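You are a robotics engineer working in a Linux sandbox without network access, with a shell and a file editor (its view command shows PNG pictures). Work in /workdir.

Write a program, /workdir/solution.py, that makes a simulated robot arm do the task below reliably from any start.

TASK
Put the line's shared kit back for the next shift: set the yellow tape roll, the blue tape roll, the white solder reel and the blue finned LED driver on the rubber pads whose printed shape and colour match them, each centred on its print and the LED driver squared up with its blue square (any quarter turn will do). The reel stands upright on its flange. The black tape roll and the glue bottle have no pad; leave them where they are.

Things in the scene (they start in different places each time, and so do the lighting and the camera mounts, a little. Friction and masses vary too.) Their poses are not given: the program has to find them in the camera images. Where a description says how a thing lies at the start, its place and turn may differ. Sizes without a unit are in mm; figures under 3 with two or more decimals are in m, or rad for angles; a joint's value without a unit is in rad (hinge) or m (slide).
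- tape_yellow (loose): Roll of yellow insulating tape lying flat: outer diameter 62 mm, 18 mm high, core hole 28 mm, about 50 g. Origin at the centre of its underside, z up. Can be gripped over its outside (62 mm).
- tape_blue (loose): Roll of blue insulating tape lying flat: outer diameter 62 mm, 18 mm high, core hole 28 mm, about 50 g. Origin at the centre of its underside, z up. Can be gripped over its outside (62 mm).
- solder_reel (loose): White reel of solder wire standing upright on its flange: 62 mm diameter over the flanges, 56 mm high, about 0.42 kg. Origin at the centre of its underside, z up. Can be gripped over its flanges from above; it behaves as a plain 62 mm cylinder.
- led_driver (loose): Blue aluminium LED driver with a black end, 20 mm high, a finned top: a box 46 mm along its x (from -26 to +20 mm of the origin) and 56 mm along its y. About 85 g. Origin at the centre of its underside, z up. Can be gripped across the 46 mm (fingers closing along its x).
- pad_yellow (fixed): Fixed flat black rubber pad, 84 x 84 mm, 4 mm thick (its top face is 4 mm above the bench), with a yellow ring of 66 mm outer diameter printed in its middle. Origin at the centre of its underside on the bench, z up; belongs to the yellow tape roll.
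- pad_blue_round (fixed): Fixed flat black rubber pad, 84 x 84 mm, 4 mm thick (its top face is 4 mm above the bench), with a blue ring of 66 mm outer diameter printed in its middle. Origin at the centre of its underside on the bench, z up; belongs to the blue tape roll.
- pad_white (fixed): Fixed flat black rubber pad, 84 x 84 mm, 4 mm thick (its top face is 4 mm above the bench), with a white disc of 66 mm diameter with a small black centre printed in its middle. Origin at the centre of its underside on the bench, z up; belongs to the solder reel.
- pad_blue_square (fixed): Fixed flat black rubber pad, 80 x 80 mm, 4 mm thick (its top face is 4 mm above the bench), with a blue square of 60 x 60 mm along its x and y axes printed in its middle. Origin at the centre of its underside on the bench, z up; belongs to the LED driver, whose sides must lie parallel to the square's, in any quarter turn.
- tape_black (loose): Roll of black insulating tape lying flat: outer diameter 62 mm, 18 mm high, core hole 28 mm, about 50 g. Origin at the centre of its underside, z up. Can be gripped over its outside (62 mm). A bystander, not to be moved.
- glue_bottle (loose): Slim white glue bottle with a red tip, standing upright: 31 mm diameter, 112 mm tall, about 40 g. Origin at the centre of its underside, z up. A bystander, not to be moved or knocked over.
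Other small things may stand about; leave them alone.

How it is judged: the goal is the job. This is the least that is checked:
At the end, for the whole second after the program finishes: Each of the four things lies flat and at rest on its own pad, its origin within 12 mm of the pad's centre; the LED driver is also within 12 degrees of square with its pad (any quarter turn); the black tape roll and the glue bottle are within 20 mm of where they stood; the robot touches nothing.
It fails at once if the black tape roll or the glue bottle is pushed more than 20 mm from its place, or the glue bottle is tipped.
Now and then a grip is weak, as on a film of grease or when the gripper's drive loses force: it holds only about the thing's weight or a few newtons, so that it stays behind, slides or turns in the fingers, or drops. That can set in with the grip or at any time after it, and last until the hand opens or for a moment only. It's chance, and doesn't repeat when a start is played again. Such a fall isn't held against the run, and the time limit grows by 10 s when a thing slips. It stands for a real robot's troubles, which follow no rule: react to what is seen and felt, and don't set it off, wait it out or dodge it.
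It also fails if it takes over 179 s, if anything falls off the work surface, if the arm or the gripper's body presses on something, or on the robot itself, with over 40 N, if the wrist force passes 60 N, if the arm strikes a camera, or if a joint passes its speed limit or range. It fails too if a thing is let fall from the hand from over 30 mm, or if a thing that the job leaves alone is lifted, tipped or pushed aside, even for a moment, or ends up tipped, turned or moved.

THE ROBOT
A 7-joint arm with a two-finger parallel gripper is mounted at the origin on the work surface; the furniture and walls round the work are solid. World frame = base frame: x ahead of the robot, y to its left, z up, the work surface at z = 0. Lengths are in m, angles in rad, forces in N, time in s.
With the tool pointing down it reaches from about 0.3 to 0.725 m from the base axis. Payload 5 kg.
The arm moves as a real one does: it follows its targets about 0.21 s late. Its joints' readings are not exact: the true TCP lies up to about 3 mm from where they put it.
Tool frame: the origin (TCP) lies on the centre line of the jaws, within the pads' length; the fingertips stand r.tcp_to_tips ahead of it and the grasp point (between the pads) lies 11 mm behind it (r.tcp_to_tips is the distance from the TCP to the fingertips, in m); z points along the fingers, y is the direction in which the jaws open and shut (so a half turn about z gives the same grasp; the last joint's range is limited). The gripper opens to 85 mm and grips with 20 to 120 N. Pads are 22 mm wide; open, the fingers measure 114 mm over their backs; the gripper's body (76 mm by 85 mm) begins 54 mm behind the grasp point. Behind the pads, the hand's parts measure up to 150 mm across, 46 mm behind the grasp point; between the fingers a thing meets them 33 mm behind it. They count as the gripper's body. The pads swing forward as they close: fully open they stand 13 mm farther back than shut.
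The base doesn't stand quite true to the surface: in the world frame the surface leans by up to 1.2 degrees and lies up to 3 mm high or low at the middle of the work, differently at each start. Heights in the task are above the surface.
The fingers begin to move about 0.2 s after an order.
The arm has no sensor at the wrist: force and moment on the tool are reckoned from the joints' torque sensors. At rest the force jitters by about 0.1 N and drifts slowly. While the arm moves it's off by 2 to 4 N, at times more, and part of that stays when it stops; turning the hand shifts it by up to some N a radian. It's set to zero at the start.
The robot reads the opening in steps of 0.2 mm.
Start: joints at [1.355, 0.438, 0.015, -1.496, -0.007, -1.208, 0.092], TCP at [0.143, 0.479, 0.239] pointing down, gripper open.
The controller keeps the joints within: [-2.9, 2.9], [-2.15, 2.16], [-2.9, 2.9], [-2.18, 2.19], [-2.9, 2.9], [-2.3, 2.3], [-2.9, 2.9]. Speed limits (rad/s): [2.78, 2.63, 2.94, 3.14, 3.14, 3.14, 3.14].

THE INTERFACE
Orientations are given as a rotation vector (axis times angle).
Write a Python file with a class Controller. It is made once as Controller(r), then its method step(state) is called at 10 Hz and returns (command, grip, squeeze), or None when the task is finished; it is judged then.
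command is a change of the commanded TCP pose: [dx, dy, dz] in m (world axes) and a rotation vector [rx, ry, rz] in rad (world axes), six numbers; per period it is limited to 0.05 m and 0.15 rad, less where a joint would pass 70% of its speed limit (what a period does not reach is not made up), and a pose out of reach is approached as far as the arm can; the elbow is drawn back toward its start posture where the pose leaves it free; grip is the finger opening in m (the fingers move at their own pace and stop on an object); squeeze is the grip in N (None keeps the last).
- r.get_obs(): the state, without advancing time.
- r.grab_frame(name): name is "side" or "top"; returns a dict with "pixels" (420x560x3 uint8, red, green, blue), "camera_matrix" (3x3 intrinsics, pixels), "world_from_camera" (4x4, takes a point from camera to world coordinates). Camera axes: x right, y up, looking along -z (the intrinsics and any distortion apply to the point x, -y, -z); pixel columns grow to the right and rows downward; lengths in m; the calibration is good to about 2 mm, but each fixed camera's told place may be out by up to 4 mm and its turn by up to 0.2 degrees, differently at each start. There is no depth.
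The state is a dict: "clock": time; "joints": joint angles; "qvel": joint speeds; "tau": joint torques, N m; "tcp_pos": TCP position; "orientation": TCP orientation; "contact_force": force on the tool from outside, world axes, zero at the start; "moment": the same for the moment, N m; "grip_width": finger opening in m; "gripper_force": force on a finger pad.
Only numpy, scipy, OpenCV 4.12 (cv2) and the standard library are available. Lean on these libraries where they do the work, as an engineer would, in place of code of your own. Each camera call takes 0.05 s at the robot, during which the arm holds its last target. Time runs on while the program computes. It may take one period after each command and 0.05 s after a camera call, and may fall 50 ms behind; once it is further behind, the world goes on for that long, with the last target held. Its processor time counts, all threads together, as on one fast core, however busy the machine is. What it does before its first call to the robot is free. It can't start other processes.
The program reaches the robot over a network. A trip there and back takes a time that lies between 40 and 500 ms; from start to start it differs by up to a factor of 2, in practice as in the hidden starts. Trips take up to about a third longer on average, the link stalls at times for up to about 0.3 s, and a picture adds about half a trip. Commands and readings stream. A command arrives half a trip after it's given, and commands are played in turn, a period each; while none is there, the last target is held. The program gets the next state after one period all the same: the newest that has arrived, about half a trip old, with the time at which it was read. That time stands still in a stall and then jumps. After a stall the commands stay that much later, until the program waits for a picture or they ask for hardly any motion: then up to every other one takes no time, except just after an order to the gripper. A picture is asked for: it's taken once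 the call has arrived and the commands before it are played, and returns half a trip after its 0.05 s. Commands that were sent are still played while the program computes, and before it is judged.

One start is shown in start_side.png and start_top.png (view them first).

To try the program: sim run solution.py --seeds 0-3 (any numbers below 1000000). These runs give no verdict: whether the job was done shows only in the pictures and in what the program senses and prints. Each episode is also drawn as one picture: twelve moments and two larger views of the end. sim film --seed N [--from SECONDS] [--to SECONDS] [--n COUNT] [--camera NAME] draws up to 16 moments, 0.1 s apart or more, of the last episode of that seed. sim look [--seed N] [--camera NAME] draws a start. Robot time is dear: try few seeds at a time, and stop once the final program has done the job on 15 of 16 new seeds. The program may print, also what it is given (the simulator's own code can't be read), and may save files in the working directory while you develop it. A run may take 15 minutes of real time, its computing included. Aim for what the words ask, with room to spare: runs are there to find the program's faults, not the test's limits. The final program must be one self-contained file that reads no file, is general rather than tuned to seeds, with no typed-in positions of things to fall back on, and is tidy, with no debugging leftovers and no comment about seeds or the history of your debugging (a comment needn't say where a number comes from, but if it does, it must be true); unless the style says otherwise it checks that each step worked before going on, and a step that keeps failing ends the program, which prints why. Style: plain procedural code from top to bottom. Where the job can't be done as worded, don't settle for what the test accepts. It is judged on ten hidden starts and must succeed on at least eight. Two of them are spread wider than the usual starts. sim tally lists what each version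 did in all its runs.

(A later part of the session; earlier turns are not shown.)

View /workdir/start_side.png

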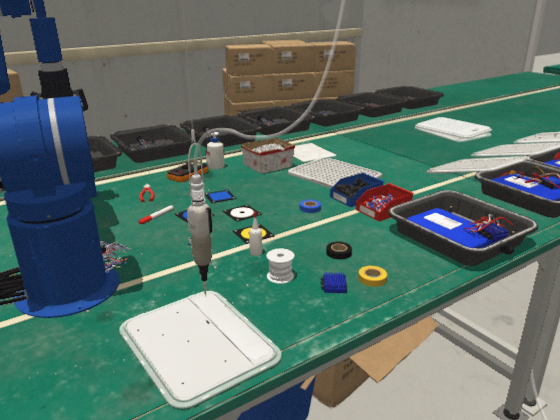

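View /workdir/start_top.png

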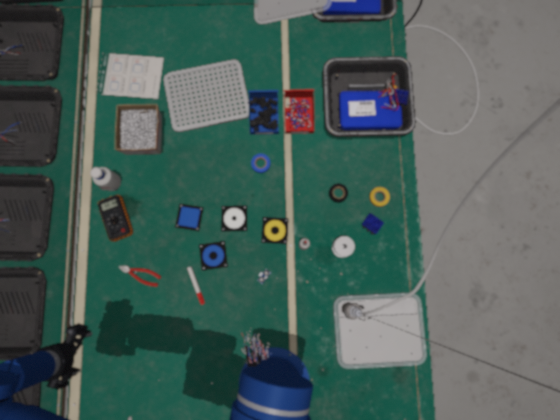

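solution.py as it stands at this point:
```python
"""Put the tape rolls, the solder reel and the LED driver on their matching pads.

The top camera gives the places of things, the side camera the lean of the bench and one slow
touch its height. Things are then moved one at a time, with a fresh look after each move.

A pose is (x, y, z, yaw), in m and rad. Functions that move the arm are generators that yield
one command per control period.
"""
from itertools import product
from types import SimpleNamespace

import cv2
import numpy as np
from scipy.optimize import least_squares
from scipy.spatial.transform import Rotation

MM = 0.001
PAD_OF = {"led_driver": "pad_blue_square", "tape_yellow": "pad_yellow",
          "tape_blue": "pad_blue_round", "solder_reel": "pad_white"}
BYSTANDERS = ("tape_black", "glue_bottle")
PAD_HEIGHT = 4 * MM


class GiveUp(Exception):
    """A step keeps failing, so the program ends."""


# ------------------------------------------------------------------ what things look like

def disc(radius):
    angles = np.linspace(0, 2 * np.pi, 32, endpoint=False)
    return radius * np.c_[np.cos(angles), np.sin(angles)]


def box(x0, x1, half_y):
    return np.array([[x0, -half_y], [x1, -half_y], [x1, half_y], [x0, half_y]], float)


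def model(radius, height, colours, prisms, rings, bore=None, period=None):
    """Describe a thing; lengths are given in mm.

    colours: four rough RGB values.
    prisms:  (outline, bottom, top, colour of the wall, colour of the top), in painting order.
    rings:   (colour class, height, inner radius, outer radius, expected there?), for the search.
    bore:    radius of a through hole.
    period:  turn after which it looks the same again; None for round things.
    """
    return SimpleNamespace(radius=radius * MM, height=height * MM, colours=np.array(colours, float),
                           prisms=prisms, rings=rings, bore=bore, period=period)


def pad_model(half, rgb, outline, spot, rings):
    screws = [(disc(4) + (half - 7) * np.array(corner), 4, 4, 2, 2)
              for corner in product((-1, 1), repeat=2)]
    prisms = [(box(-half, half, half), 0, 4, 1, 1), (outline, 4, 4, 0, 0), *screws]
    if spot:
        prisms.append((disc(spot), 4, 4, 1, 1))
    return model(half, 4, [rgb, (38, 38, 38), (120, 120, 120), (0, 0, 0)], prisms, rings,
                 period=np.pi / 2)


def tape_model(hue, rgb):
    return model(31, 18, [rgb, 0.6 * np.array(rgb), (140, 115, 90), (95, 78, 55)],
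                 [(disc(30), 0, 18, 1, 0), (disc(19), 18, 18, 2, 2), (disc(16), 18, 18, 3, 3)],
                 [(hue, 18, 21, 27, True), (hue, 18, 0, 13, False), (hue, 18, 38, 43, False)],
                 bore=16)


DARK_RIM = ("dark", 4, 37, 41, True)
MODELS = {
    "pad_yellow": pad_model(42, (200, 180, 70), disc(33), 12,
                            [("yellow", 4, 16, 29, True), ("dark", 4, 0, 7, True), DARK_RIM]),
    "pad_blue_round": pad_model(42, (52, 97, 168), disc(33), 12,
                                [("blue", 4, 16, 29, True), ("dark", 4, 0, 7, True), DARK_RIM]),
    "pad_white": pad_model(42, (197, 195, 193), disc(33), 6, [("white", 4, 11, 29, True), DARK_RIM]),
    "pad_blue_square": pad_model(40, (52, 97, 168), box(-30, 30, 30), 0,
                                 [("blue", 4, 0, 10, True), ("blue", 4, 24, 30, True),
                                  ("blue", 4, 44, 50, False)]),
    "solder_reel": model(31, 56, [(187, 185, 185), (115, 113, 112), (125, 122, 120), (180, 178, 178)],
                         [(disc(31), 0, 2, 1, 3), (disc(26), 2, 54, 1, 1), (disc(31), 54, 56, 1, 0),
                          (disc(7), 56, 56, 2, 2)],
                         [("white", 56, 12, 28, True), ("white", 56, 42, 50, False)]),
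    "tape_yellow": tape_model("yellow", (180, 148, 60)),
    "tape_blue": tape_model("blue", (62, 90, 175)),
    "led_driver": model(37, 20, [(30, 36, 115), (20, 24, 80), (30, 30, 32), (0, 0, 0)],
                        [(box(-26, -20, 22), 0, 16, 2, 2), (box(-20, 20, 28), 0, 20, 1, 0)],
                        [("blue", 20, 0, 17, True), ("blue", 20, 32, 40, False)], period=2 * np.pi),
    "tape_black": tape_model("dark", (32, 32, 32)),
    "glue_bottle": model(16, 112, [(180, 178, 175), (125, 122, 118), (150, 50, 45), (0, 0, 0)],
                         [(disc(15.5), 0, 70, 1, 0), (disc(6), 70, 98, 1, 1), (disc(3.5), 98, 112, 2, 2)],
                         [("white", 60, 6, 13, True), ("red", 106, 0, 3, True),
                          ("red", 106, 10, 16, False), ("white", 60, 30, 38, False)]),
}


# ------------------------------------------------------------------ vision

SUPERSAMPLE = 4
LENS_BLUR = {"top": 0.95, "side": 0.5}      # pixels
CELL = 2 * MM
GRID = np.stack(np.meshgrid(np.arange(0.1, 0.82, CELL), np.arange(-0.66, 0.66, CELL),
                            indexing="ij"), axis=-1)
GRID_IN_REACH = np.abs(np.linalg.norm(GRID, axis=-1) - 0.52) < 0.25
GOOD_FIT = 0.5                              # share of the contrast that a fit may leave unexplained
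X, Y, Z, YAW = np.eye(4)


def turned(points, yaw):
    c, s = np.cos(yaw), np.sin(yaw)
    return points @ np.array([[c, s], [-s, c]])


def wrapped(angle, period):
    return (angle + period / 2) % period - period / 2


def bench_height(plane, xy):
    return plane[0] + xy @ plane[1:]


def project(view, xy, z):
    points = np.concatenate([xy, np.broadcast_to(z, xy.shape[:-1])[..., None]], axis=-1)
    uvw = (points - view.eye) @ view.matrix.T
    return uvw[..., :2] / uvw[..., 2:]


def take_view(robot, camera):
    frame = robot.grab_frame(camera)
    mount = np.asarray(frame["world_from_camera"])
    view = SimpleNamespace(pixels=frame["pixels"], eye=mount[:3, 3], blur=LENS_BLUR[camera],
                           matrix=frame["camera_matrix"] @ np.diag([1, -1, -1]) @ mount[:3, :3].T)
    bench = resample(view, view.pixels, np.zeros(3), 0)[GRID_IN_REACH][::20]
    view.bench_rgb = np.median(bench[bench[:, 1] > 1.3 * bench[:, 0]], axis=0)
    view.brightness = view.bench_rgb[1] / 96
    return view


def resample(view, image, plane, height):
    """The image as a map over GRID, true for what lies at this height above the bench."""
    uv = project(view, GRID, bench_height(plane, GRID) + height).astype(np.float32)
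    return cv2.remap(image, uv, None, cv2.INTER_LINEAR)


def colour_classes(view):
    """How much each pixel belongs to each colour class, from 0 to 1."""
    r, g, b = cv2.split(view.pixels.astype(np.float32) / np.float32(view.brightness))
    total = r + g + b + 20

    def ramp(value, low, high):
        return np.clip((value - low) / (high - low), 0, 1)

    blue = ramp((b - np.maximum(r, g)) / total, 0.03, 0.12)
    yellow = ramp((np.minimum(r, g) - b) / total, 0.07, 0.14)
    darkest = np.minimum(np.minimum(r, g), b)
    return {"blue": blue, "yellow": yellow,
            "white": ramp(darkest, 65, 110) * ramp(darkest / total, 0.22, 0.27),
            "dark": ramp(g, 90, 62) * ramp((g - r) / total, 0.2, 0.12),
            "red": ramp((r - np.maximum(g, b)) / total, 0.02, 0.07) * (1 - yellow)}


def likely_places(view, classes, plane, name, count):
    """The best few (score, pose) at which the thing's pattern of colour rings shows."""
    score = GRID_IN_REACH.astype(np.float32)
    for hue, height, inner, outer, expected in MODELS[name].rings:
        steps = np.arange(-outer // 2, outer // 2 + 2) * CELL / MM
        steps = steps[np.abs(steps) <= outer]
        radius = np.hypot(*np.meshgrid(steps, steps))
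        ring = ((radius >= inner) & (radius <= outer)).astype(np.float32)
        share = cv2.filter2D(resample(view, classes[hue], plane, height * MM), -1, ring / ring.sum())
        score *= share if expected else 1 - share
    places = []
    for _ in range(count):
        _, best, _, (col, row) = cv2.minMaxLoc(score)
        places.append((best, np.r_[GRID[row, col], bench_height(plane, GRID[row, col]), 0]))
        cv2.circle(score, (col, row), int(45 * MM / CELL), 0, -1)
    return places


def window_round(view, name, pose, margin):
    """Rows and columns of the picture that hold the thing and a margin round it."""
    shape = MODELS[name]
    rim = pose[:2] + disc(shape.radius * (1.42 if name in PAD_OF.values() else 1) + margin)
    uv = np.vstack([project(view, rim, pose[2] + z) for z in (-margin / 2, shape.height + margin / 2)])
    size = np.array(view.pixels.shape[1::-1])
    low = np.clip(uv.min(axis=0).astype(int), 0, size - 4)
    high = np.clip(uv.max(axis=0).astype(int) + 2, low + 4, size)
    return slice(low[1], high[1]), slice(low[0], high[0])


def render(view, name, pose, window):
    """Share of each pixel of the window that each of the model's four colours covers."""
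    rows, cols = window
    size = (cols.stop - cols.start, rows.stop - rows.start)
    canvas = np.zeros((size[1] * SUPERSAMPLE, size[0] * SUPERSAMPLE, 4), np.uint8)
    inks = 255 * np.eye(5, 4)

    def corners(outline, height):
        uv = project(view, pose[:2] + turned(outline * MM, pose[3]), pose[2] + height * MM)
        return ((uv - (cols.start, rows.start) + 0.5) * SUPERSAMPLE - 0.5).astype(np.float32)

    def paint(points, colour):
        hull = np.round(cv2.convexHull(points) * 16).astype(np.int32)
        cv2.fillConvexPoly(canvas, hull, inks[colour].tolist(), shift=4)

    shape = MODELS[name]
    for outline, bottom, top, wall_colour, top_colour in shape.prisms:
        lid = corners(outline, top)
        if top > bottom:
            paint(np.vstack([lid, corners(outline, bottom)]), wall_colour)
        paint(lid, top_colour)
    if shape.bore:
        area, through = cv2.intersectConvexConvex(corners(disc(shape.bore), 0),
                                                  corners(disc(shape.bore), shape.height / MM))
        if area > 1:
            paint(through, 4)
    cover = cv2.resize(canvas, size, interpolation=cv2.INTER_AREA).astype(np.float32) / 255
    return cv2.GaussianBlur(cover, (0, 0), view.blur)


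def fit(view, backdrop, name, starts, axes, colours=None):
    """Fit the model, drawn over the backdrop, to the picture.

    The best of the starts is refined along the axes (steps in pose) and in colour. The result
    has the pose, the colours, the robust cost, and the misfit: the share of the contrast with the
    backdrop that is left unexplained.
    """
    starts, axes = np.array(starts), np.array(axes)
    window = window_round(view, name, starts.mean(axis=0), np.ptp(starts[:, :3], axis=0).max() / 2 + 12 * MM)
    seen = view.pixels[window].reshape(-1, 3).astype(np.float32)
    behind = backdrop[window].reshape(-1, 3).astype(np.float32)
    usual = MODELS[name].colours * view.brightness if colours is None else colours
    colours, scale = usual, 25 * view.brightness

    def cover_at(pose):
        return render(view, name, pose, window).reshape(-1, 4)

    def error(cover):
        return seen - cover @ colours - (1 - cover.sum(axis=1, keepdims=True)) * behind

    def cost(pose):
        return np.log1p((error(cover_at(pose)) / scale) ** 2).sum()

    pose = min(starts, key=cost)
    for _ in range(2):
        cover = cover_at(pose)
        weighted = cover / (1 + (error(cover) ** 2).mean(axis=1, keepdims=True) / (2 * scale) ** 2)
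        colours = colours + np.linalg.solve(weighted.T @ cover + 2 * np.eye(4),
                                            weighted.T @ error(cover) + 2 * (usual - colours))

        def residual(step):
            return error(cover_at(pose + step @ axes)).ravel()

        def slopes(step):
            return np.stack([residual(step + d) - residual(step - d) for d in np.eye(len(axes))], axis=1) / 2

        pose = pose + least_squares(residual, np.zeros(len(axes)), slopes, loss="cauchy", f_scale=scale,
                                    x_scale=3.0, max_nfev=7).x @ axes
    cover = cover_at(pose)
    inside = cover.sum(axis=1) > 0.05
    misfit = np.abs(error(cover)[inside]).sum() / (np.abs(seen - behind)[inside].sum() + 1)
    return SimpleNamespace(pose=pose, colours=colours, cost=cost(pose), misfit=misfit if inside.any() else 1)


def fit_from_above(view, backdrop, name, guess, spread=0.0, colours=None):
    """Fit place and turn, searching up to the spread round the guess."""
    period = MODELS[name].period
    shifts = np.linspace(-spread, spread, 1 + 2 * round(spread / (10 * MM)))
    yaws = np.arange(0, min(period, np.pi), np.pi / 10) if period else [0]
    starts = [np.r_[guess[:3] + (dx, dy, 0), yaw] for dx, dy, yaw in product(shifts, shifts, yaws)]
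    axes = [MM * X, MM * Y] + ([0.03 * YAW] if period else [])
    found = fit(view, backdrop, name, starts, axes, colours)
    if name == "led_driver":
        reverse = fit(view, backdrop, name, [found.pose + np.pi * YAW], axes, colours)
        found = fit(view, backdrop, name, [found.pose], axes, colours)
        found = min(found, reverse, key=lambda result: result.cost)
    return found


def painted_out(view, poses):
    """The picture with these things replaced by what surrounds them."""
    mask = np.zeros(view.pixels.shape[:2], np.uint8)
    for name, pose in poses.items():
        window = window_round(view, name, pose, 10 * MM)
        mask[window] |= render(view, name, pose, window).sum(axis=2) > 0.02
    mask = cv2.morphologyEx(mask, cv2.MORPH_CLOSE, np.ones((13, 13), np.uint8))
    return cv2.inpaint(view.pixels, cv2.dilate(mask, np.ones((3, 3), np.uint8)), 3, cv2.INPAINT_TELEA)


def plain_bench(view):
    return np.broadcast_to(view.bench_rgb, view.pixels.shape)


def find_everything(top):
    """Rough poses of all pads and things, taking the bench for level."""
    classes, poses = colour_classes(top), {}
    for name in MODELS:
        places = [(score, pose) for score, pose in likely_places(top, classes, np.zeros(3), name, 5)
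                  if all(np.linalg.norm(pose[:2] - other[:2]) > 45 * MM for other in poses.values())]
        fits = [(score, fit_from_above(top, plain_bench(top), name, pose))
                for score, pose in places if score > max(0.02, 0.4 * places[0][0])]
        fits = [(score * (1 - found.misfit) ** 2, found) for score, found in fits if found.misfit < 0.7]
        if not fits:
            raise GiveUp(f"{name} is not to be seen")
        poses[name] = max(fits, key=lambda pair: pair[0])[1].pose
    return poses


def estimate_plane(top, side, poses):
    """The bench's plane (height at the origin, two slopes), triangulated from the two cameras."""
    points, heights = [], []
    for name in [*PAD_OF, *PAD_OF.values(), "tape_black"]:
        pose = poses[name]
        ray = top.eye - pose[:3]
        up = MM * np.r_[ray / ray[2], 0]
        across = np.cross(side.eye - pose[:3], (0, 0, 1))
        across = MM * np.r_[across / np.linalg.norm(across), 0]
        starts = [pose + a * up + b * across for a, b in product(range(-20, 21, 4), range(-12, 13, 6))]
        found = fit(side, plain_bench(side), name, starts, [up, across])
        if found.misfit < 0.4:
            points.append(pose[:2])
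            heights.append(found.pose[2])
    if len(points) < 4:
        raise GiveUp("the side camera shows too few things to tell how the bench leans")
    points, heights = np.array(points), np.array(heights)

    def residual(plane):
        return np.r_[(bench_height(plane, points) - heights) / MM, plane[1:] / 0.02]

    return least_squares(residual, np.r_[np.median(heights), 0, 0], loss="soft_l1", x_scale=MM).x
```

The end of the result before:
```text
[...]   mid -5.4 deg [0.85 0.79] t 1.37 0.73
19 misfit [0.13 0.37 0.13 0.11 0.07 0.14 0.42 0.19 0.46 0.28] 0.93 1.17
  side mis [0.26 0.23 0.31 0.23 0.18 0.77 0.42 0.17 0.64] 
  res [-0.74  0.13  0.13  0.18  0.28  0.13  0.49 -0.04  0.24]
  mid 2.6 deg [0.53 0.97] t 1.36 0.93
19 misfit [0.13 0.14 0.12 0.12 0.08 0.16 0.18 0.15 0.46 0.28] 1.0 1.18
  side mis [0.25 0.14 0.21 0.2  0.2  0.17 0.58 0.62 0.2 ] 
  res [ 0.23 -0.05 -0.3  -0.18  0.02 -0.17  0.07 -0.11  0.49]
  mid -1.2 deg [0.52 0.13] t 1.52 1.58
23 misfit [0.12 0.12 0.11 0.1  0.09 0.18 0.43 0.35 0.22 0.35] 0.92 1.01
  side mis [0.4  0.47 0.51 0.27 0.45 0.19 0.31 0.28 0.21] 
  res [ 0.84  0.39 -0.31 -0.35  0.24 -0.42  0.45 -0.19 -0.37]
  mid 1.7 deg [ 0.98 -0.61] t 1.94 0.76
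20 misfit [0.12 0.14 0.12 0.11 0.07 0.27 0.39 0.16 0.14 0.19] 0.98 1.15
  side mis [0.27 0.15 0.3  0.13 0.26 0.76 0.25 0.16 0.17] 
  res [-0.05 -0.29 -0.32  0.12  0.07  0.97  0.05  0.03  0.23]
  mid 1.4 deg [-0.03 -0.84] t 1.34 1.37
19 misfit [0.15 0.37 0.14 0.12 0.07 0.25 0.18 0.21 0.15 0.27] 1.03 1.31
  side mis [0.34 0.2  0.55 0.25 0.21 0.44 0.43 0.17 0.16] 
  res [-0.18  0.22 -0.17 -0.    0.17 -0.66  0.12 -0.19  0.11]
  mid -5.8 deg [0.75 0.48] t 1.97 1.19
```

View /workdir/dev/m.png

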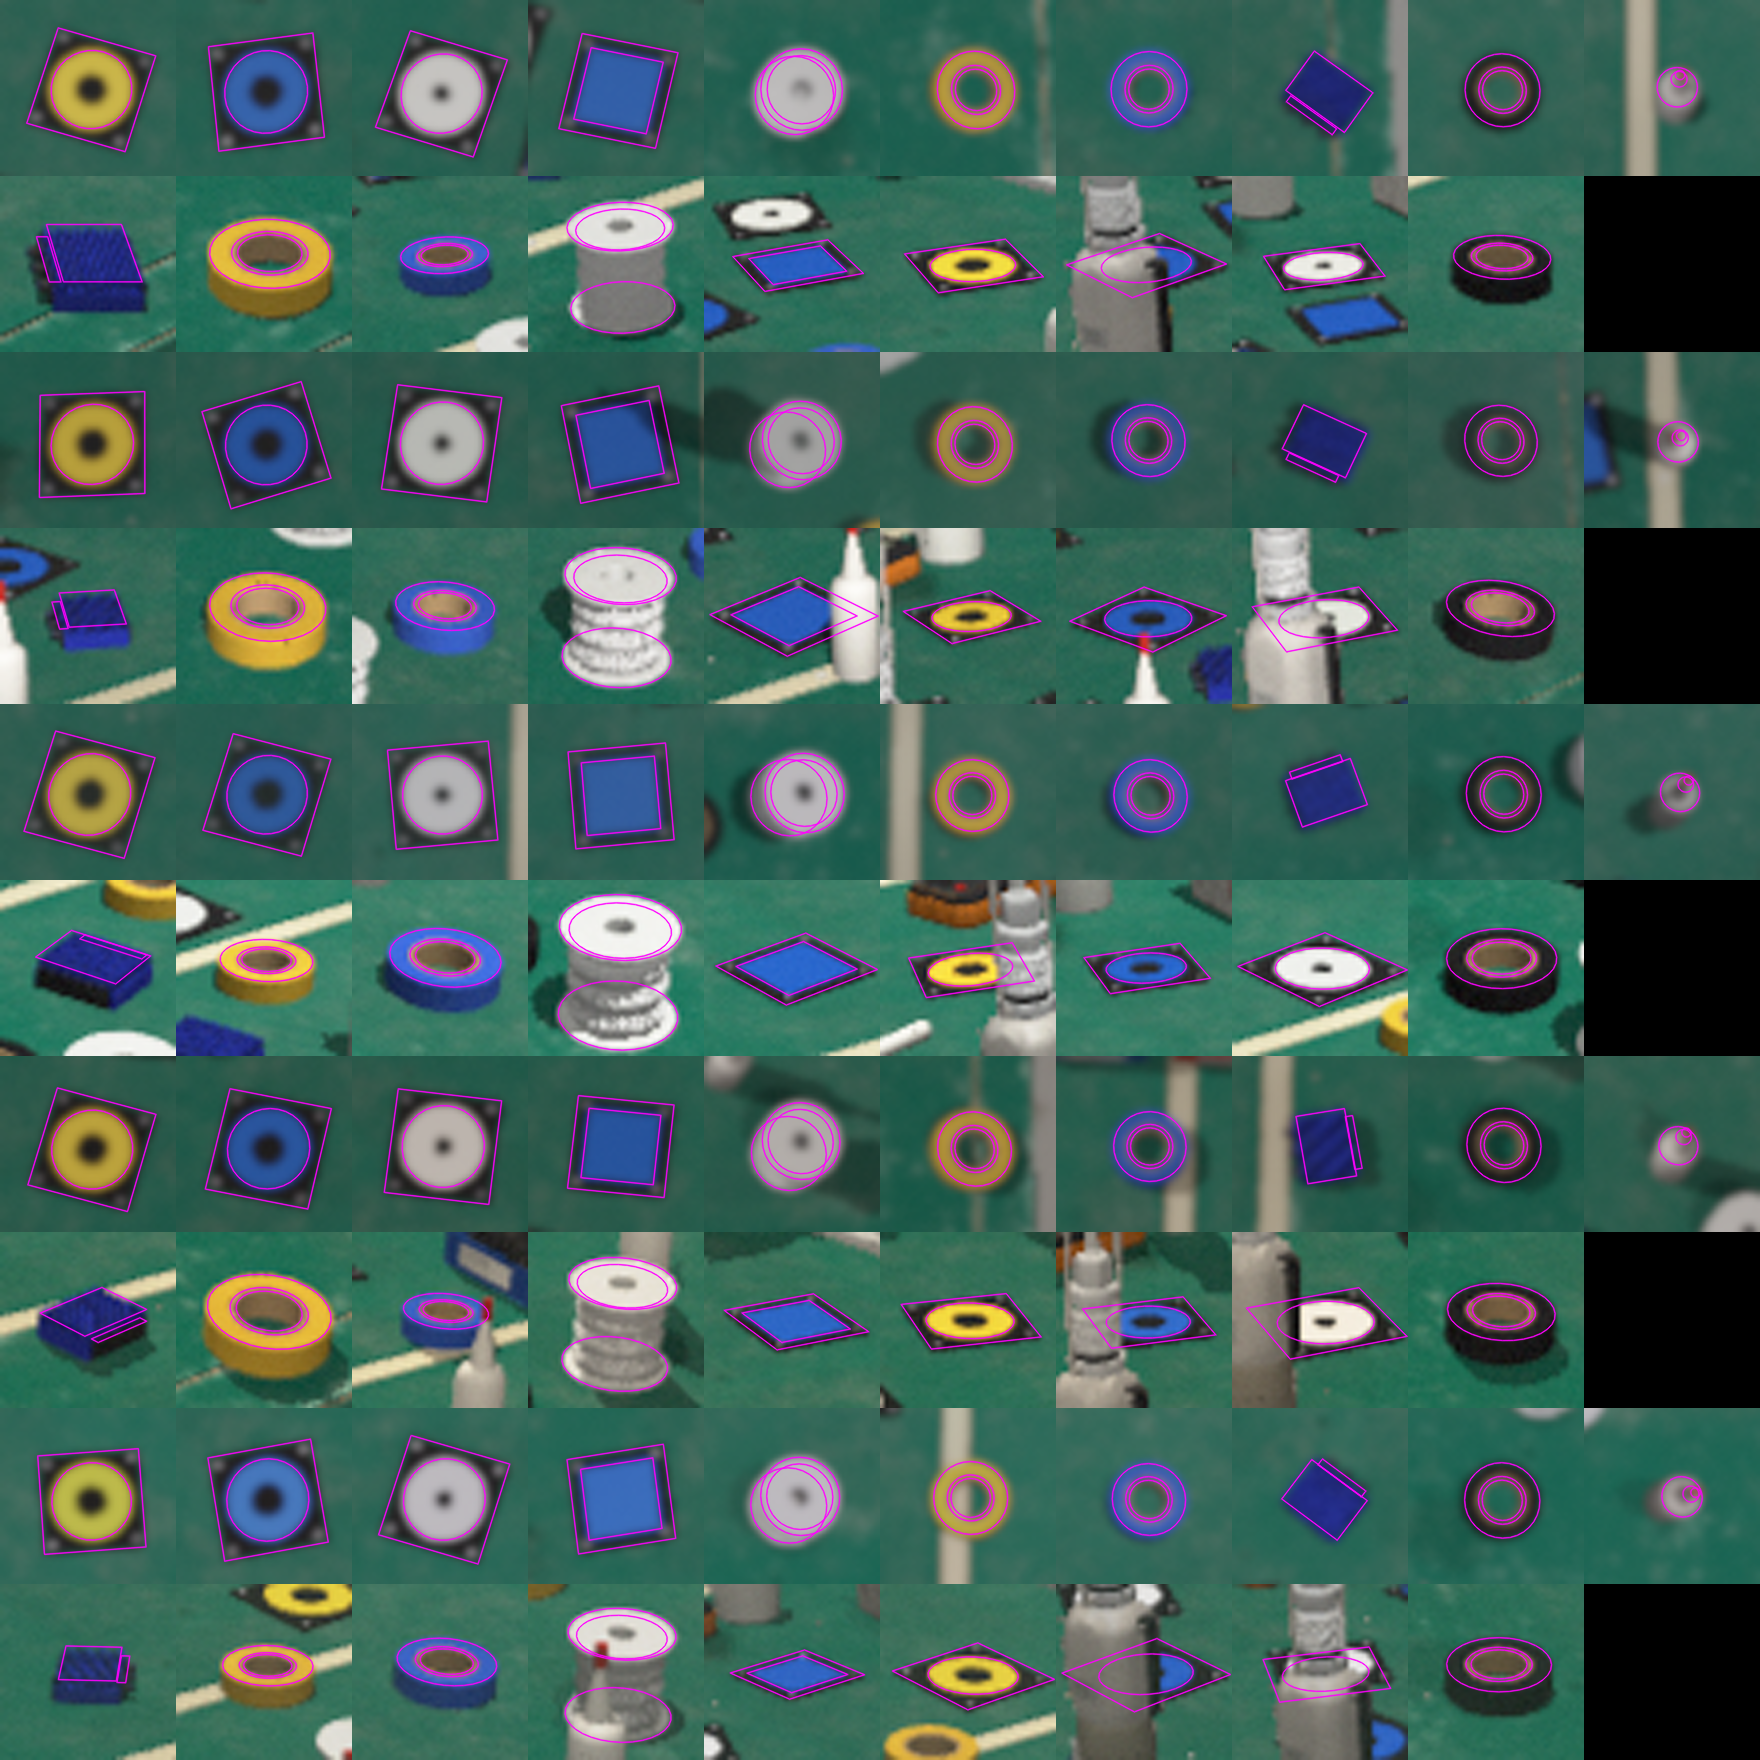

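```bash
cd /workdir; python3 - <<'E'
s=open('solution.py').read()
a=s.index('def fit_from_above'); b=s.index('def painted_out')
s=s[:a]+'''def refine_from_above(top, backdrop, name, starts, colours=None):
    axes = [MM * X, MM * Y] + ([0.03 * YAW] if MODELS[name].period else [])
    return fit(top, backdrop, name, starts, axes, colours)


def search_from_above(top, backdrop, name, guess, spread=0.0, colours=None):
    """Fit place and turn, searching up to the spread round the guess."""
    period = MODELS[name].period
    shifts = np.linspace(-spread, spread, 1 + 2 * round(spread / (10 * MM)))
    yaws = np.arange(0, period, np.pi / 10) if period else [0]
    starts = [np.r_[guess[:3] + (dx, dy, 0), yaw] for dx, dy, yaw in product(shifts, shifts, yaws)]
    return refine_from_above(top, backdrop, name, starts, colours)


def search_from_side(top, side, name, pose):
    """Fit the height along the top camera's line of sight, allowing for sideways miscalibration."""
    ray = top.eye - pose[:3]
    up = MM * np.r_[ray / ray[2], 0]
    across = np.cross(side.eye - pose[:3], (0, 0, 1))
    across = MM * np.r_[across / np.linalg.norm(across), 0]
    starts = [pose + a * up + b * across for a, b in product(range(-20, 21, 4), range(-12, 13, 6))]
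    return fit(side, plain_bench(side), name, starts, [up, across])


'''+s[b:]
s=s.replace("fit_from_above(top, plain","search_from_above(top, plain")
s=s.replace("period=2 * np.pi)","period=np.pi)").replace("period:  turn after which it looks the same again","period:  turn after which its outline looks the same again")
s=s.replace("(box(-26, -20, 22), 0, 16, 2, 2)","(box(-26, -20, 23), 0, 16, 2, 2)")
s=s.replace('''    shape = MODELS[name]
    for outline, bottom, top, wall_colour, top_colour in shape.prisms:
''','''    shape = MODELS[name]
    toward_eye = turned(view.eye[:2] - pose[:2], -pose[3])
    low_and_far_first = sorted(shape.prisms, key=lambda p: (p[1], round(p[0].mean(axis=0) @ toward_eye, 3)))
    for outline, bottom, top, wall_colour, top_colour in low_and_far_first:
''').replace(", in painting order.",".")
a=s.index("        pose = poses[name]\n        ray"); b=s.index("    if len(points) < 4")
s=s[:a]+'''        found = search_from_side(top, side, name, poses[name])
        if found.misfit < 0.6:
            points.append(poses[name][:2])
            heights.append(found.pose[2])
'''+s[b:]
s=s.replace("GOOD_FIT = 0.5 ","GOOD_FIT = 0.65")
s+='''

def resting_pose(scene, pose):
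    """The pose with the height of what lies under it: a pad or the bench."""
    on_pad = any(np.abs(turned(pose[:2] - pad[:2], -pad[3])).max() < 45 * MM for pad in scene.pads.values())
    return np.r_[pose[:2], bench_height(scene.plane, pose[:2]) + on_pad * PAD_HEIGHT, pose[3]]


def orient_driver(scene, top, side):
    """Settle at which end of the LED driver the black part is."""
    name = "led_driver"
    options = [scene.things[name], scene.things[name] + np.pi * YAW]
    fits = [refine_from_above(top, scene.empty, name, [pose], scene.colours[name]) for pose in options]
    costs = np.array([found.cost for found in fits])
    if options[0][2] < bench_height(scene.plane, options[0][:2]) + PAD_HEIGHT / 2:
        costs += [search_from_side(top, side, name, pose).cost for pose in options]
    scene.things[name] = fits[np.argmin(costs)].pose


def measure_scene(scene, top, side):
    """Refine all poses on the known plane, and keep a picture of the bench without the things."""
    bare = painted_out(top, scene.pads | scene.things)
    scene.empty = painted_out(top, scene.things)
    for poses in (scene.pads, scene.things):
        for name, pose in poses.items():
            start = np.r_[pose[:2], bench_height(scene.plane, pose[:2]), pose[3]]
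            found = refine_from_above(top, bare, name, [start])
            poses[name], scene.colours[name] = found.pose, found.colours
    orient_driver(scene, top, side)


def find_again(scene, top, name):
    """A thing's pose: where it is expected if it shows there, else wherever it fits best."""
    colours = scene.colours[name]

    def plausible(found):
        return found.misfit < GOOD_FIT and np.abs(found.colours[0] - colours[0]).max() < 0.35 * colours[0].max()

    found = refine_from_above(top, scene.empty, name, [resting_pose(scene, scene.things[name])], colours)
    if plausible(found) and np.linalg.norm(found.pose[:2] - scene.things[name][:2]) < 6 * MM:
        return found.pose
    guesses = [(pose, 10 * MM) for _, pose in likely_places(top, colour_classes(top), scene.plane, name, 4)]
    guesses.append((scene.pads[PAD_OF[name]], 30 * MM))
    fits = [search_from_above(top, scene.empty, name, resting_pose(scene, guess), spread, colours)
            for guess, spread in guesses]
    fits = [refine_from_above(top, scene.empty, name, [resting_pose(scene, found.pose)], colours)
            for found in fits]
    fits = [found for found in fits if plausible(found)]
    return min(fits, key=lambda found: found.misfit).pose if fits else None


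def look_again(robot, scene, moved):
    """Update the poses of the four things after one of them has been handled."""
    for _ in range(3):
        top = take_view(robot, "top")
        poses = {name: find_again(scene, top, name) for name in PAD_OF}
        missing = [name for name, pose in poses.items() if pose is None]
        if not missing:
            scene.things.update(poses)
            if moved == "led_driver":
                orient_driver(scene, top, take_view(robot, "side"))
            return
    raise GiveUp(f"{missing[0]} is not to be seen lying flat")


def camera_offset(records):
    """By how much the top camera sees things away from where the arm has them.

    A placed thing lies on the jaws' centre line in their closing direction, and keeps across it
    the offset it was picked with. So each placement gives two linear equations.
    """
    def residual(offset):
        misses = [offset / (6 * MM)]
        for seen_before, pick, place, seen_after in records:
            in_hand = turned(seen_before - offset - pick[:2], -pick[3]) * (1, 0)
            misses.append((place[:2] + turned(in_hand, place[3]) + offset - seen_after) / MM)
        return np.concatenate(misses)

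    return least_squares(residual, np.zeros(2), loss="soft_l1", x_scale=MM).x


# ------------------------------------------------------------------ planning

MAX_OPENING = 85 * MM
GRIP_HEIGHT = {"tape_yellow": 7.5 * MM, "tape_blue": 7.5 * MM,      # of the TCP over the underside
               "led_driver": 11 * MM, "solder_reel": 37 * MM}
CARRY_LIFT = 32 * MM        # clears the flat things, and a thing that falls from there stays upright
NUDGE_LIFT = 8 * MM
MARGIN = 12 * MM
WRIST_RANGE = 2.3           # turn of the hand relative to the bearing of the TCP from the base


def box_centre(name, pose):
    """The middle of a thing's outline, which the jaws bring onto their centre line."""
    return pose[:2] + turned(np.array([-3 * MM * (name == "led_driver"), 0]), pose[3])


def bearing(pose):
    return np.arctan2(pose[..., 1], pose[..., 0])


def hand_parts(opening, held=None):
    """Rows of (half size in x, half size in y, corner radius, underside's height over the TCP)."""
    parts = [(13 * MM, opening / 2 + 15 * MM, 0, -6 * MM), (20 * MM, 67 * MM, 0, 24 * MM),
             (20 * MM, 76 * MM, 0, 38 * MM), (43 * MM, 43 * MM, 0, 65 * MM)]
    if held:
        parts.append((0, 0, MODELS[held].radius, -GRIP_HEIGHT[held]))
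    return np.array(parts)


def gaps(scene, poses, parts, ignore=None):
    """Level and upright gaps from hand parts to things, each indexed [..., thing, part]."""
    names = [name for name in scene.things if name != ignore]
    places = np.array([scene.things[name] for name in names])
    radii, heights = np.array([(MODELS[name].radius, MODELS[name].height) for name in names]).T
    dx, dy = (places[:, i] - poses[..., i, None] for i in (0, 1))
    c, s = np.cos(poses[..., 3, None]), np.sin(poses[..., 3, None])
    beyond_x = np.maximum(np.abs(c * dx + s * dy)[..., None] - parts[:, 0], 0)
    beyond_y = np.maximum(np.abs(c * dy - s * dx)[..., None] - parts[:, 1], 0)
    level = np.hypot(beyond_x, beyond_y) - parts[:, 2] - radii[:, None]
    upright = (poses[..., 2, None] - places[:, 2] - heights)[..., None] + parts[:, 3]
    return level, upright, names


def clearance(scene, pose, parts, ignore=None):
    """Room round the hand at a pose reached from straight above."""
    level, upright, _ = gaps(scene, pose, parts, ignore)
    return np.where(upright < 5 * MM, level, 0.1).min()


def plan_carry(scene, name, pick, place, width):
    """The cheapest of a fan of curves: short, low, and if possible not over anything."""
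    t = np.linspace(0, 1, 31)[:, None]
    run = place - pick
    length = np.linalg.norm(run[:2])
    if length < 20 * MM:
        return pick + t * run + NUDGE_LIFT * Z
    sideways = np.array([-run[1], run[0], 0, 0]) / length
    bulges = np.linspace(-0.6, 0.6, 9) * min(length, 0.4)
    paths = np.array([pick + t * run + 3 * t * (1 - t) * (a * (1 - t) + b * t) * sideways
                      for a, b in product(bulges, bulges)])
    level, upright, names = gaps(scene, paths, hand_parts(width, name), name)
    lift = np.where(level < MARGIN, MARGIN - upright, 0).max(axis=(1, 2, 3)).clip(CARRY_LIFT)
    weights = np.array([3 if other in BYSTANDERS else 1 for other in names])
    overflown = (1 - level[..., -1].min(axis=1) / (25 * MM)).clip(0, 2) @ weights
    reach = np.linalg.norm(paths[..., :2], axis=-1)
    ends = reach[0, [0, -1]]
    strays = (min(0.38, *ends) - reach.min(axis=1)).clip(0) + (reach.max(axis=1) - max(0.68, *ends)).clip(0)
    lengths = np.linalg.norm(np.diff(paths[..., :2], axis=1), axis=-1).sum(axis=1)
    best = np.argmin(lengths + 5 * lift + 0.1 * overflown + 20 * strays)
    return paths[best] + lift[best] * Z


def plan_move(scene, name):
    """Choose the hand's turn at the pick and at the place; None if there is no room."""
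    thing, pad = scene.things[name], scene.pads[PAD_OF[name]]
    source = np.r_[box_centre(name, thing) - scene.offset, thing[2] + GRIP_HEIGHT[name]]
    target_z = pad[2] + PAD_HEIGHT + GRIP_HEIGHT[name]
    if name == "led_driver":
        first = bearing(thing) + wrapped(thing[3] + np.pi / 2 - bearing(thing), np.pi)
        grips = [(first + k * np.pi / 2, 56 * MM if k % 2 else 46 * MM) for k in range(-2, 3)]
        turns = wrapped(pad[3] - thing[3], np.pi / 2) + np.pi / 2 * np.arange(-1, 2)
    else:
        grips = [(yaw, 62 * MM) for yaw in np.radians(np.arange(-120, 121, 15))]
        turns = np.radians(np.arange(-90, 91, 15))
    plans = []
    for (yaw, width), turn in product(grips, turns):
        pick = np.r_[source, yaw]
        goal = np.r_[pad[:3], thing[3] + turn]
        place = np.r_[box_centre(name, goal) - scene.offset, target_z, yaw + turn]
        if max(abs(pose[3] - bearing(pose)) for pose in (pick, place)) > WRIST_RANGE:
            continue
        opening = min(width + 28 * MM, MAX_OPENING)
        room = np.array([clearance(scene, pick + np.r_[scene.offset, 0, 0], hand_parts(opening), name),
                         clearance(scene, place + np.r_[scene.offset, 0, 0], hand_parts(opening, name), name)])
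        cost = ((1 - room / (30 * MM)).clip(0) ** 2).sum() * 10 + 0.2 * abs(turn) + 0.1 * abs(yaw - 0.3)
        if room.min() > 2 * MM:
            plans.append(SimpleNamespace(name=name, pick=pick, place=place, goal=goal, width=width,
                                         opening=opening, cost=cost + (width == 56 * MM)))
    return min(plans, key=lambda plan: plan.cost, default=None)


def plan_touch(scene):
    """A pose over the middle of the pad that has the most room and is nearest the work's middle."""
    poses = [np.r_[pad[:2], bench_height(scene.plane, pad[:2]), yaw]
             for pad in scene.pads.values() for yaw in np.radians([-45, 0, 45, 90])]
    middle = np.mean([pose[:2] for pose in (scene.pads | scene.things).values()], axis=0)
    return max(poses, key=lambda pose: 10 * min(clearance(scene, pose, hand_parts(0)), 40 * MM)
               - np.linalg.norm(pose[:2] - middle) - 0.01 * abs(pose[3] - bearing(pose)))


# ------------------------------------------------------------------ motion

PERIOD = 0.1
TRAVEL_HEIGHT = 0.155       # over the bench: the fingertips clear the glue bottle
TRAVEL_SPEED, CARRY_SPEED, APPROACH_SPEED = 0.55, 0.28, 0.06        # peaks, m/s
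TURN_SPEED = 1.3
ACCELERATION = 1.0
CREEP_LEAD = 1.1 * MM       # contacts are stiff, about 30 N/mm, so this bounds the force
FIRM, LIGHT = 40, 20        # squeezes
POINTING_DOWN = Rotation.from_rotvec([np.pi, 0, 0])


def tips_ahead(arm, opening):
    """Distance from the TCP to the fingertips, which draw back as the jaws open."""
    return arm.tcp_to_tips - np.interp(opening / MM, [0, 30, 46, 62, 85], [0, 0.5, 2, 5.2, 12.4]) * MM


def measured_pose(arm, near_yaw):
    x_axis = Rotation.from_rotvec(arm.state["orientation"]).apply([1, 0, 0])
    yaw = near_yaw + wrapped(np.arctan2(x_axis[1], x_axis[0]) - near_yaw, 2 * np.pi)
    return np.r_[arm.state["tcp_pos"], yaw]


def adopt_measured_pose(arm):
    arm.pose = measured_pose(arm, arm.pose[3])
    arm.rotation = Rotation.from_rotvec(arm.state["orientation"])


def command(arm, pose):
    """Spend one period sending the target to a pose, with the tool square to the bench."""
    rotation = arm.lean * Rotation.from_rotvec([0, 0, pose[3]]) * POINTING_DOWN
    change = np.r_[pose[:3] - arm.pose[:3], (rotation * arm.rotation.inv()).as_rotvec()]
    arm.pose, arm.rotation = pose, rotation
    yield change, arm.opening, arm.squeeze


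def wait_until(arm, condition, seconds):
    for _ in range(round(seconds / PERIOD)):
        if condition():
            return True
        yield from command(arm, arm.pose)
    return condition()


def follow(arm, waypoints, speed, abort=lambda: False):
    """Run smoothly through the waypoints; False if it was aborted."""
    path = np.vstack([arm.pose, waypoints])
    steps = np.diff(path, axis=0)
    lengths = np.linalg.norm(steps[:, :3], axis=1)
    times = np.r_[0, np.cumsum(np.maximum(lengths / speed, np.abs(steps[:, 3]) / TURN_SPEED) + 1e-9)]
    duration = max(1.5 * times[-1], np.sqrt(6 * lengths.sum() / ACCELERATION))
    for u in np.linspace(0, 1, int(duration / PERIOD) + 2)[1:]:
        if abort():
            return False
        along = times[-1] * u * u * (3 - 2 * u)
        yield from command(arm, np.array([np.interp(along, times, column) for column in path.T]))
    return True


def pressing(arm):
    return np.linalg.norm(arm.state["contact_force"]) > 16


def settle(arm, tolerance, abort=lambda: False):
    """Wait until the readings reach the target, making up any shortfall; False if aborted."""
    target = arm.pose

    def miss():
        return np.linalg.norm((measured_pose(arm, target[3]) - target) * (1, 1, 1, 0.06))

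    for attempt in range(3):
        if attempt:
            adopt_measured_pose(arm)
            yield from follow(arm, [target], CARRY_SPEED)
        if (yield from wait_until(arm, lambda: miss() < tolerance or abort() or pressing(arm), 2.0)):
            return not (abort() or pressing(arm))
    if miss() > tolerance + 6 * MM:
        raise GiveUp(f"the arm cannot reach {np.round(target, 3)}")
    return True


def rise(arm, z, speed=TRAVEL_SPEED):
    yield from follow(arm, [np.r_[arm.pose[:2], max(z, arm.pose[2]), arm.pose[3]]], speed)


def travel(arm, plane, target):
    """Go up, then round the base to above the target, clear of everything on the bench."""
    yield from rise(arm, bench_height(plane, arm.pose[:2]) + TRAVEL_HEIGHT)
    height = max(target[2], bench_height(plane, target[:2]) + TRAVEL_HEIGHT)
    angle, reach, z, yaw = np.linspace(
        [bearing(arm.pose), np.linalg.norm(arm.pose[:2]), arm.pose[2], arm.pose[3]],
        [bearing(target), np.linalg.norm(target[:2]), height, target[3]], 20).T
    yield from follow(arm, np.c_[reach * np.cos(angle), reach * np.sin(angle), z, yaw], TRAVEL_SPEED)
    if not (yield from settle(arm, 8 * MM)):
        raise GiveUp("the arm has run into something")


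def creep_down(arm, lowest, abort=lambda: False):
    """Go down, never far ahead of the readings, whatever the link's delay; True on contact."""
    sag = np.clip(arm.state["tcp_pos"][2] - arm.pose[2], 0, 0.6 * MM)
    free_forces = [arm.state["contact_force"][2]]
    while arm.pose[2] > lowest and not abort():
        force = arm.state["contact_force"][2]
        if force > np.median(free_forces) + 6:
            return True
        free_forces.append(force)
        allowed = arm.pose[2] - (arm.state["tcp_pos"][2] - sag - CREEP_LEAD)
        yield from command(arm, arm.pose - np.clip(allowed, 0.03 * MM, 0.4 * MM) * Z)
    return False


def touch_bench(arm, scene):
    """Touch a pad with shut fingers and set the plane's height by it."""
    over = plan_touch(scene) + (PAD_HEIGHT + arm.tcp_to_tips) * Z
    arm.opening, arm.squeeze = 0.0, LIGHT
    yield from travel(arm, scene.plane, over)
    yield from follow(arm, [over + 7 * MM * Z], CARRY_SPEED)
    yield from settle(arm, 1.5 * MM)
    if not pressing(arm) and not (yield from creep_down(arm, over[2] - 12 * MM)):
        raise GiveUp("no pad was felt where the cameras show one")
    scene.plane[0] += arm.state["tcp_pos"][2] - over[2]
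    yield from command(arm, arm.pose + 2 * MM * Z)
    yield from rise(arm, bench_height(scene.plane, over[:2]) + TRAVEL_HEIGHT)


def open_jaws(arm, opening):
    arm.opening = opening
    if not (yield from wait_until(arm, lambda: arm.state["grip_width"] > opening - 3 * MM, 4.0)):
        raise GiveUp("the gripper does not open")


def pick_up(arm, scene, plan):
    """Go down round the thing and grip it; True if the grip has the right width and force."""
    arm.opening, arm.squeeze = plan.opening, FIRM
    yield from travel(arm, scene.plane, plan.pick)
    beside_top = MODELS[plan.name].height - GRIP_HEIGHT[plan.name] + tips_ahead(arm, plan.opening)
    yield from follow(arm, [plan.pick + (beside_top + 8 * MM) * Z], CARRY_SPEED)
    if not ((yield from settle(arm, 2 * MM))
            and (yield from follow(arm, [plan.pick], APPROACH_SPEED, lambda: pressing(arm)))
            and (yield from settle(arm, 1.5 * MM))):
        return False

    def gripped():
        return arm.state["gripper_force"] > FIRM / 2 and abs(arm.state["grip_width"] - plan.width) < 3 * MM

    for _ in range(2):
        arm.opening = 0.0
        if (yield from wait_until(arm, gripped, 2.5)):
            return True
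        yield from open_jaws(arm, plan.opening)
    return False


def carry_and_set_down(arm, scene, plan):
    """Take the gripped thing to its pad; False if it left the fingers on the way."""
    def lost():
        return arm.state["grip_width"] < plan.width - 6 * MM

    def blocked():
        return lost() or pressing(arm)

    path = plan_carry(scene, plan.name, plan.pick, plan.place, plan.width)
    if not ((yield from follow(arm, path[:1], CARRY_SPEED, lost))
            and (yield from settle(arm, 4 * MM, lost))
            and (yield from follow(arm, path, CARRY_SPEED, blocked))
            and (yield from settle(arm, 5 * MM, lost))):
        return False

    # Should the thing fall out now, the jaws shut above it: pass that level at a creep.
    beside_top = MODELS[plan.name].height - GRIP_HEIGHT[plan.name] + arm.tcp_to_tips
    passed = MODELS[plan.name].height - GRIP_HEIGHT[plan.name] + tips_ahead(arm, plan.width) - 1.5 * MM
    arm.squeeze = LIGHT
    landed = False
    if arm.pose[2] > plan.place[2] + beside_top:
        landed = not ((yield from follow(arm, [plan.place + (beside_top + 1 * MM) * Z], CARRY_SPEED / 2, blocked))
                      and (yield from settle(arm, 1.5 * MM, lost)))
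        landed = landed or (yield from creep_down(arm, plan.place[2] + passed, lost))
    if not landed and (yield from follow(arm, [plan.place], APPROACH_SPEED / 2, blocked)):
        yield from settle(arm, 1.0 * MM, lost)
    return not lost()


def move_thing(arm, scene, plan):
    """One try at putting a thing on its pad; True if the hand set it down there."""
    if not (yield from pick_up(arm, scene, plan)):
        print(f"{plan.name}: no good grip")
        return False
    if not (yield from carry_and_set_down(arm, scene, plan)):
        yield from rise(arm, arm.pose[2] + 10 * MM)
        if not (yield from wait_until(arm, lambda: arm.state["grip_width"] < 5 * MM, 3.0)):
            yield from creep_down(arm, bench_height(scene.plane, arm.pose[:2]) + GRIP_HEIGHT[plan.name])
            yield from open_jaws(arm, plan.opening)
        print(f"{plan.name}: slipped out of the fingers")
        return False
    yield from open_jaws(arm, plan.opening)
    return True


# ------------------------------------------------------------------ the job

WORK_MIDDLE = np.array([0.52, 0.0])
CENTRED, SQUARE = 3.5 * MM, np.radians(4)
MAX_TRIES = 5
LAST_NUDGE, LAST_MOVE = 130, 165        # clock times after which no such move is begun


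def misplacement(scene, name):
    """Distance and turn from the print."""
    thing, pad = scene.things[name], scene.pads[PAD_OF[name]]
    turn = abs(wrapped(thing[3] - pad[3], np.pi / 2)) if MODELS[name].period else 0.0
    return np.linalg.norm(thing[:2] - pad[:2]), turn


def next_plan(scene, tries, clock):
    """First bring every thing to its pad, then centre those that need it; None when all is done."""
    def off_by(factor):
        return [name for name in PAD_OF
                if np.any(np.array(misplacement(scene, name)) > factor * np.array([CENTRED, SQUARE]))]

    astray = off_by(2.3)
    names = astray or [name for name in off_by(1) if tries[name] < 3 and clock < LAST_NUDGE]
    plans = [plan_move(scene, name) for name in names if tries[name] < MAX_TRIES]
    plans = [plan for plan in plans if plan]
    if astray and clock > LAST_MOVE:
        raise GiveUp(f"no time is left to place {', '.join(astray)}")
    if astray and not plans:
        raise GiveUp(f"no room to grip, or too many tries, for {', '.join(astray)}")
    # The LED driver leaves the jaws most play, which helps while the camera's offset is unknown.
    return min(plans, key=lambda plan: plan.cost - 0.6 * (plan.name == "led_driver"), default=None)


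def do_job(robot, arm):
    adopt_measured_pose(arm)
    lookout = arm.pose
    top, side = take_view(robot, "top"), take_view(robot, "side")
    poses = find_everything(top)
    plane = estimate_plane(top, side, poses)
    # The bench is known to lie near zero mid-work, more surely than the cameras can tell.
    plane[0] -= 0.75 * bench_height(plane, WORK_MIDDLE)
    scene = SimpleNamespace(plane=plane, offset=np.zeros(2), colours={}, empty=None,
                            pads={name: poses[name] for name in PAD_OF.values()},
                            things={name: poses[name] for name in (*PAD_OF, *BYSTANDERS)})
    arm.lean = Rotation.from_rotvec([plane[2], -plane[1], 0])
    yield from touch_bench(arm, scene)
    measure_scene(scene, top, side)

    tries, records = dict.fromkeys(PAD_OF, 0), []
    while plan := next_plan(scene, tries, arm.state["clock"]):
        name = plan.name
        tries[name] += 1
        seen_before = box_centre(name, scene.things[name])
        placed = yield from move_thing(arm, scene, plan)
        yield from travel(arm, scene.plane, lookout)
        if placed:
            scene.things[name] = plan.goal
        look_again(robot, scene, name)
        if placed and misplacement(scene, name)[0] < 16 * MM:
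            records.append((seen_before, plan.pick, plan.place, box_centre(name, scene.things[name])))
            scene.offset = camera_offset(records)

    for name in PAD_OF:
        distance, turn = misplacement(scene, name)
        print(f"{name}: on its pad, {distance / MM:.1f} mm off centre"
              + (f", {np.degrees(turn):.1f} degrees off square" if MODELS[name].period else ""))


class Controller:
    def __init__(self, r):
        cv2.setNumThreads(1)
        self.arm = SimpleNamespace(state=None, pose=np.zeros(4), rotation=None, lean=Rotation.identity(),
                                   opening=MAX_OPENING, squeeze=FIRM, tcp_to_tips=r.tcp_to_tips)
        self.job = do_job(r, self.arm)

    def step(self, state):
        self.arm.state = state
        try:
            return next(self.job, None)
        except GiveUp as reason:
            print(f"Stopped: {reason}")
            return None
'''
open('solution.py','w').write(s)
E
cat > dev/tail.py <<'E'

# ---- development instrumentation
import pickle, time, functools
np.set_printoptions(precision=1,suppress=True,linewidth=200)
D=dict(log=[],views=[],ev=[]); ARM=[None]; FN='/workdir/dev/runs/%d.pkl'%time.time_ns()
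def clk(): return round(ARM[0].state['clock'],1)
def _g(n):
    f=globals()[n]
    def w(*a,**k):
        D['ev'].append((len(D['log']),n,'in')); r=yield from f(*a,**k); D['ev'].append((len(D['log']),n,r)); return r
    globals()[n]=w
for _n in 'settle creep_down pick_up carry_and_set_down open_jaws travel follow'.split(): _g(_n)
_tb=touch_bench
def touch_bench(arm,scene):
    p=scene.plane[0]; t=clk(); yield from _tb(arm,scene); print(t,clk(),'touch corr %.1f'%(1e3*(scene.plane[0]-p)),np.degrees(scene.plane[1:]),FN[-12:])
_mt=move_thing
def move_thing(arm,scene,plan):
    t=clk(); i=len(D['log']); r=yield from _mt(arm,scene,plan); L=D['log'][i:]
    print(t,clk(),plan.name,r,'pick',plan.pick*[1e3,1e3,1e3,57.3],'place',plan.place*[1e3,1e3,1e3,57.3],'w',plan.width,'c%.1f'%plan.cost,'lift %.0f'%LF[0],'off',scene.offset*1e3,'Fmax %.0f'%max(np.linalg.norm(l[3]['contact_force']) for l in L)); return r
_pc=plan_carry; LF=[0]
def plan_carry(scene,name,pick,*a):
    p=_pc(scene,name,pick,*a); LF[0]=1e3*(p[0,2]-pick[2]); return p
_tv=take_view
def take_view(r,c):
    v=_tv(r,c); D['views'].append((c,dict(vars(v)))); return v
_la=look_again
def look_again(robot,scene,n):
    import copy
    D.setdefault('scenes',[]).append((len(D['views']),n,copy.deepcopy(vars(scene))))
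    _la(robot,scene,n); d,t=misplacement(scene,n)
    f=refine_from_above(SimpleNamespace(**[v for c,v in D['views'] if c=='top'][-1]),scene.empty,n,[scene.things[n]],scene.colours[n])
    print('     seen',1e3*(scene.things[n]-scene.pads[PAD_OF[n]])[:2],'turn %.1f misfit %.2f'%(np.degrees(t),f.misfit))
_C=Controller
class Controller(_C):
    def step(s,st):
        ARM[0]=s.arm; r=_C.step(s,st); D['log'].append((s.arm.pose.copy(),s.arm.opening,s.arm.squeeze,st))
        if r is None or np.linalg.norm(st['contact_force'])>30 or len(D['log'])%100==0: pickle.dump(D,open(FN,'wb'))
        return r
E
mkdir -p dev/runs; cat > dev/go.sh <<'E'
cd /workdir; cat solution.py dev/tail.py > dev/dbg.py; sim run dev/dbg.py --seeds $1
E
sh dev/go.sh 0
```

```text
seed 0: stopped at 56.53 s: the force at the wrist passed 60 N (56.53 s, 1.48 s of it while the program computed)
  peaks (forces smoothed over 0.04 s; joint_speed as a share of its limit): {'wrist_N': 60.05, 'joint_speed': 0.43}
  printed:
    0.0 8.5 touch corr 2.0 [-0.3  0.8] 93151435.pkl
    8.5 24.5 led_driver True pick [ 558.4 -423.9    6.9   54.4] place [568.2 241.5  20.   78.6] w 0.046 c0.1 lift 73 off [0. 0.] Fmax 8
         seen [-2.1 -3. ] turn 4.4 misfit 0.18
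    27.7 47.6 tape_yellow True pick [ 374.6 -373.1    5.    15. ] place [675.1 143.4  14.5  15. ] w 0.062 c0.0 lift 36 off [ 4.1 -3.5] Fmax 46
         seen [4.2 1.6] turn 0.0 misfit 0.33
seed 0 drawn, picture: /workdir/pics/film_16_0.png
1 run
```

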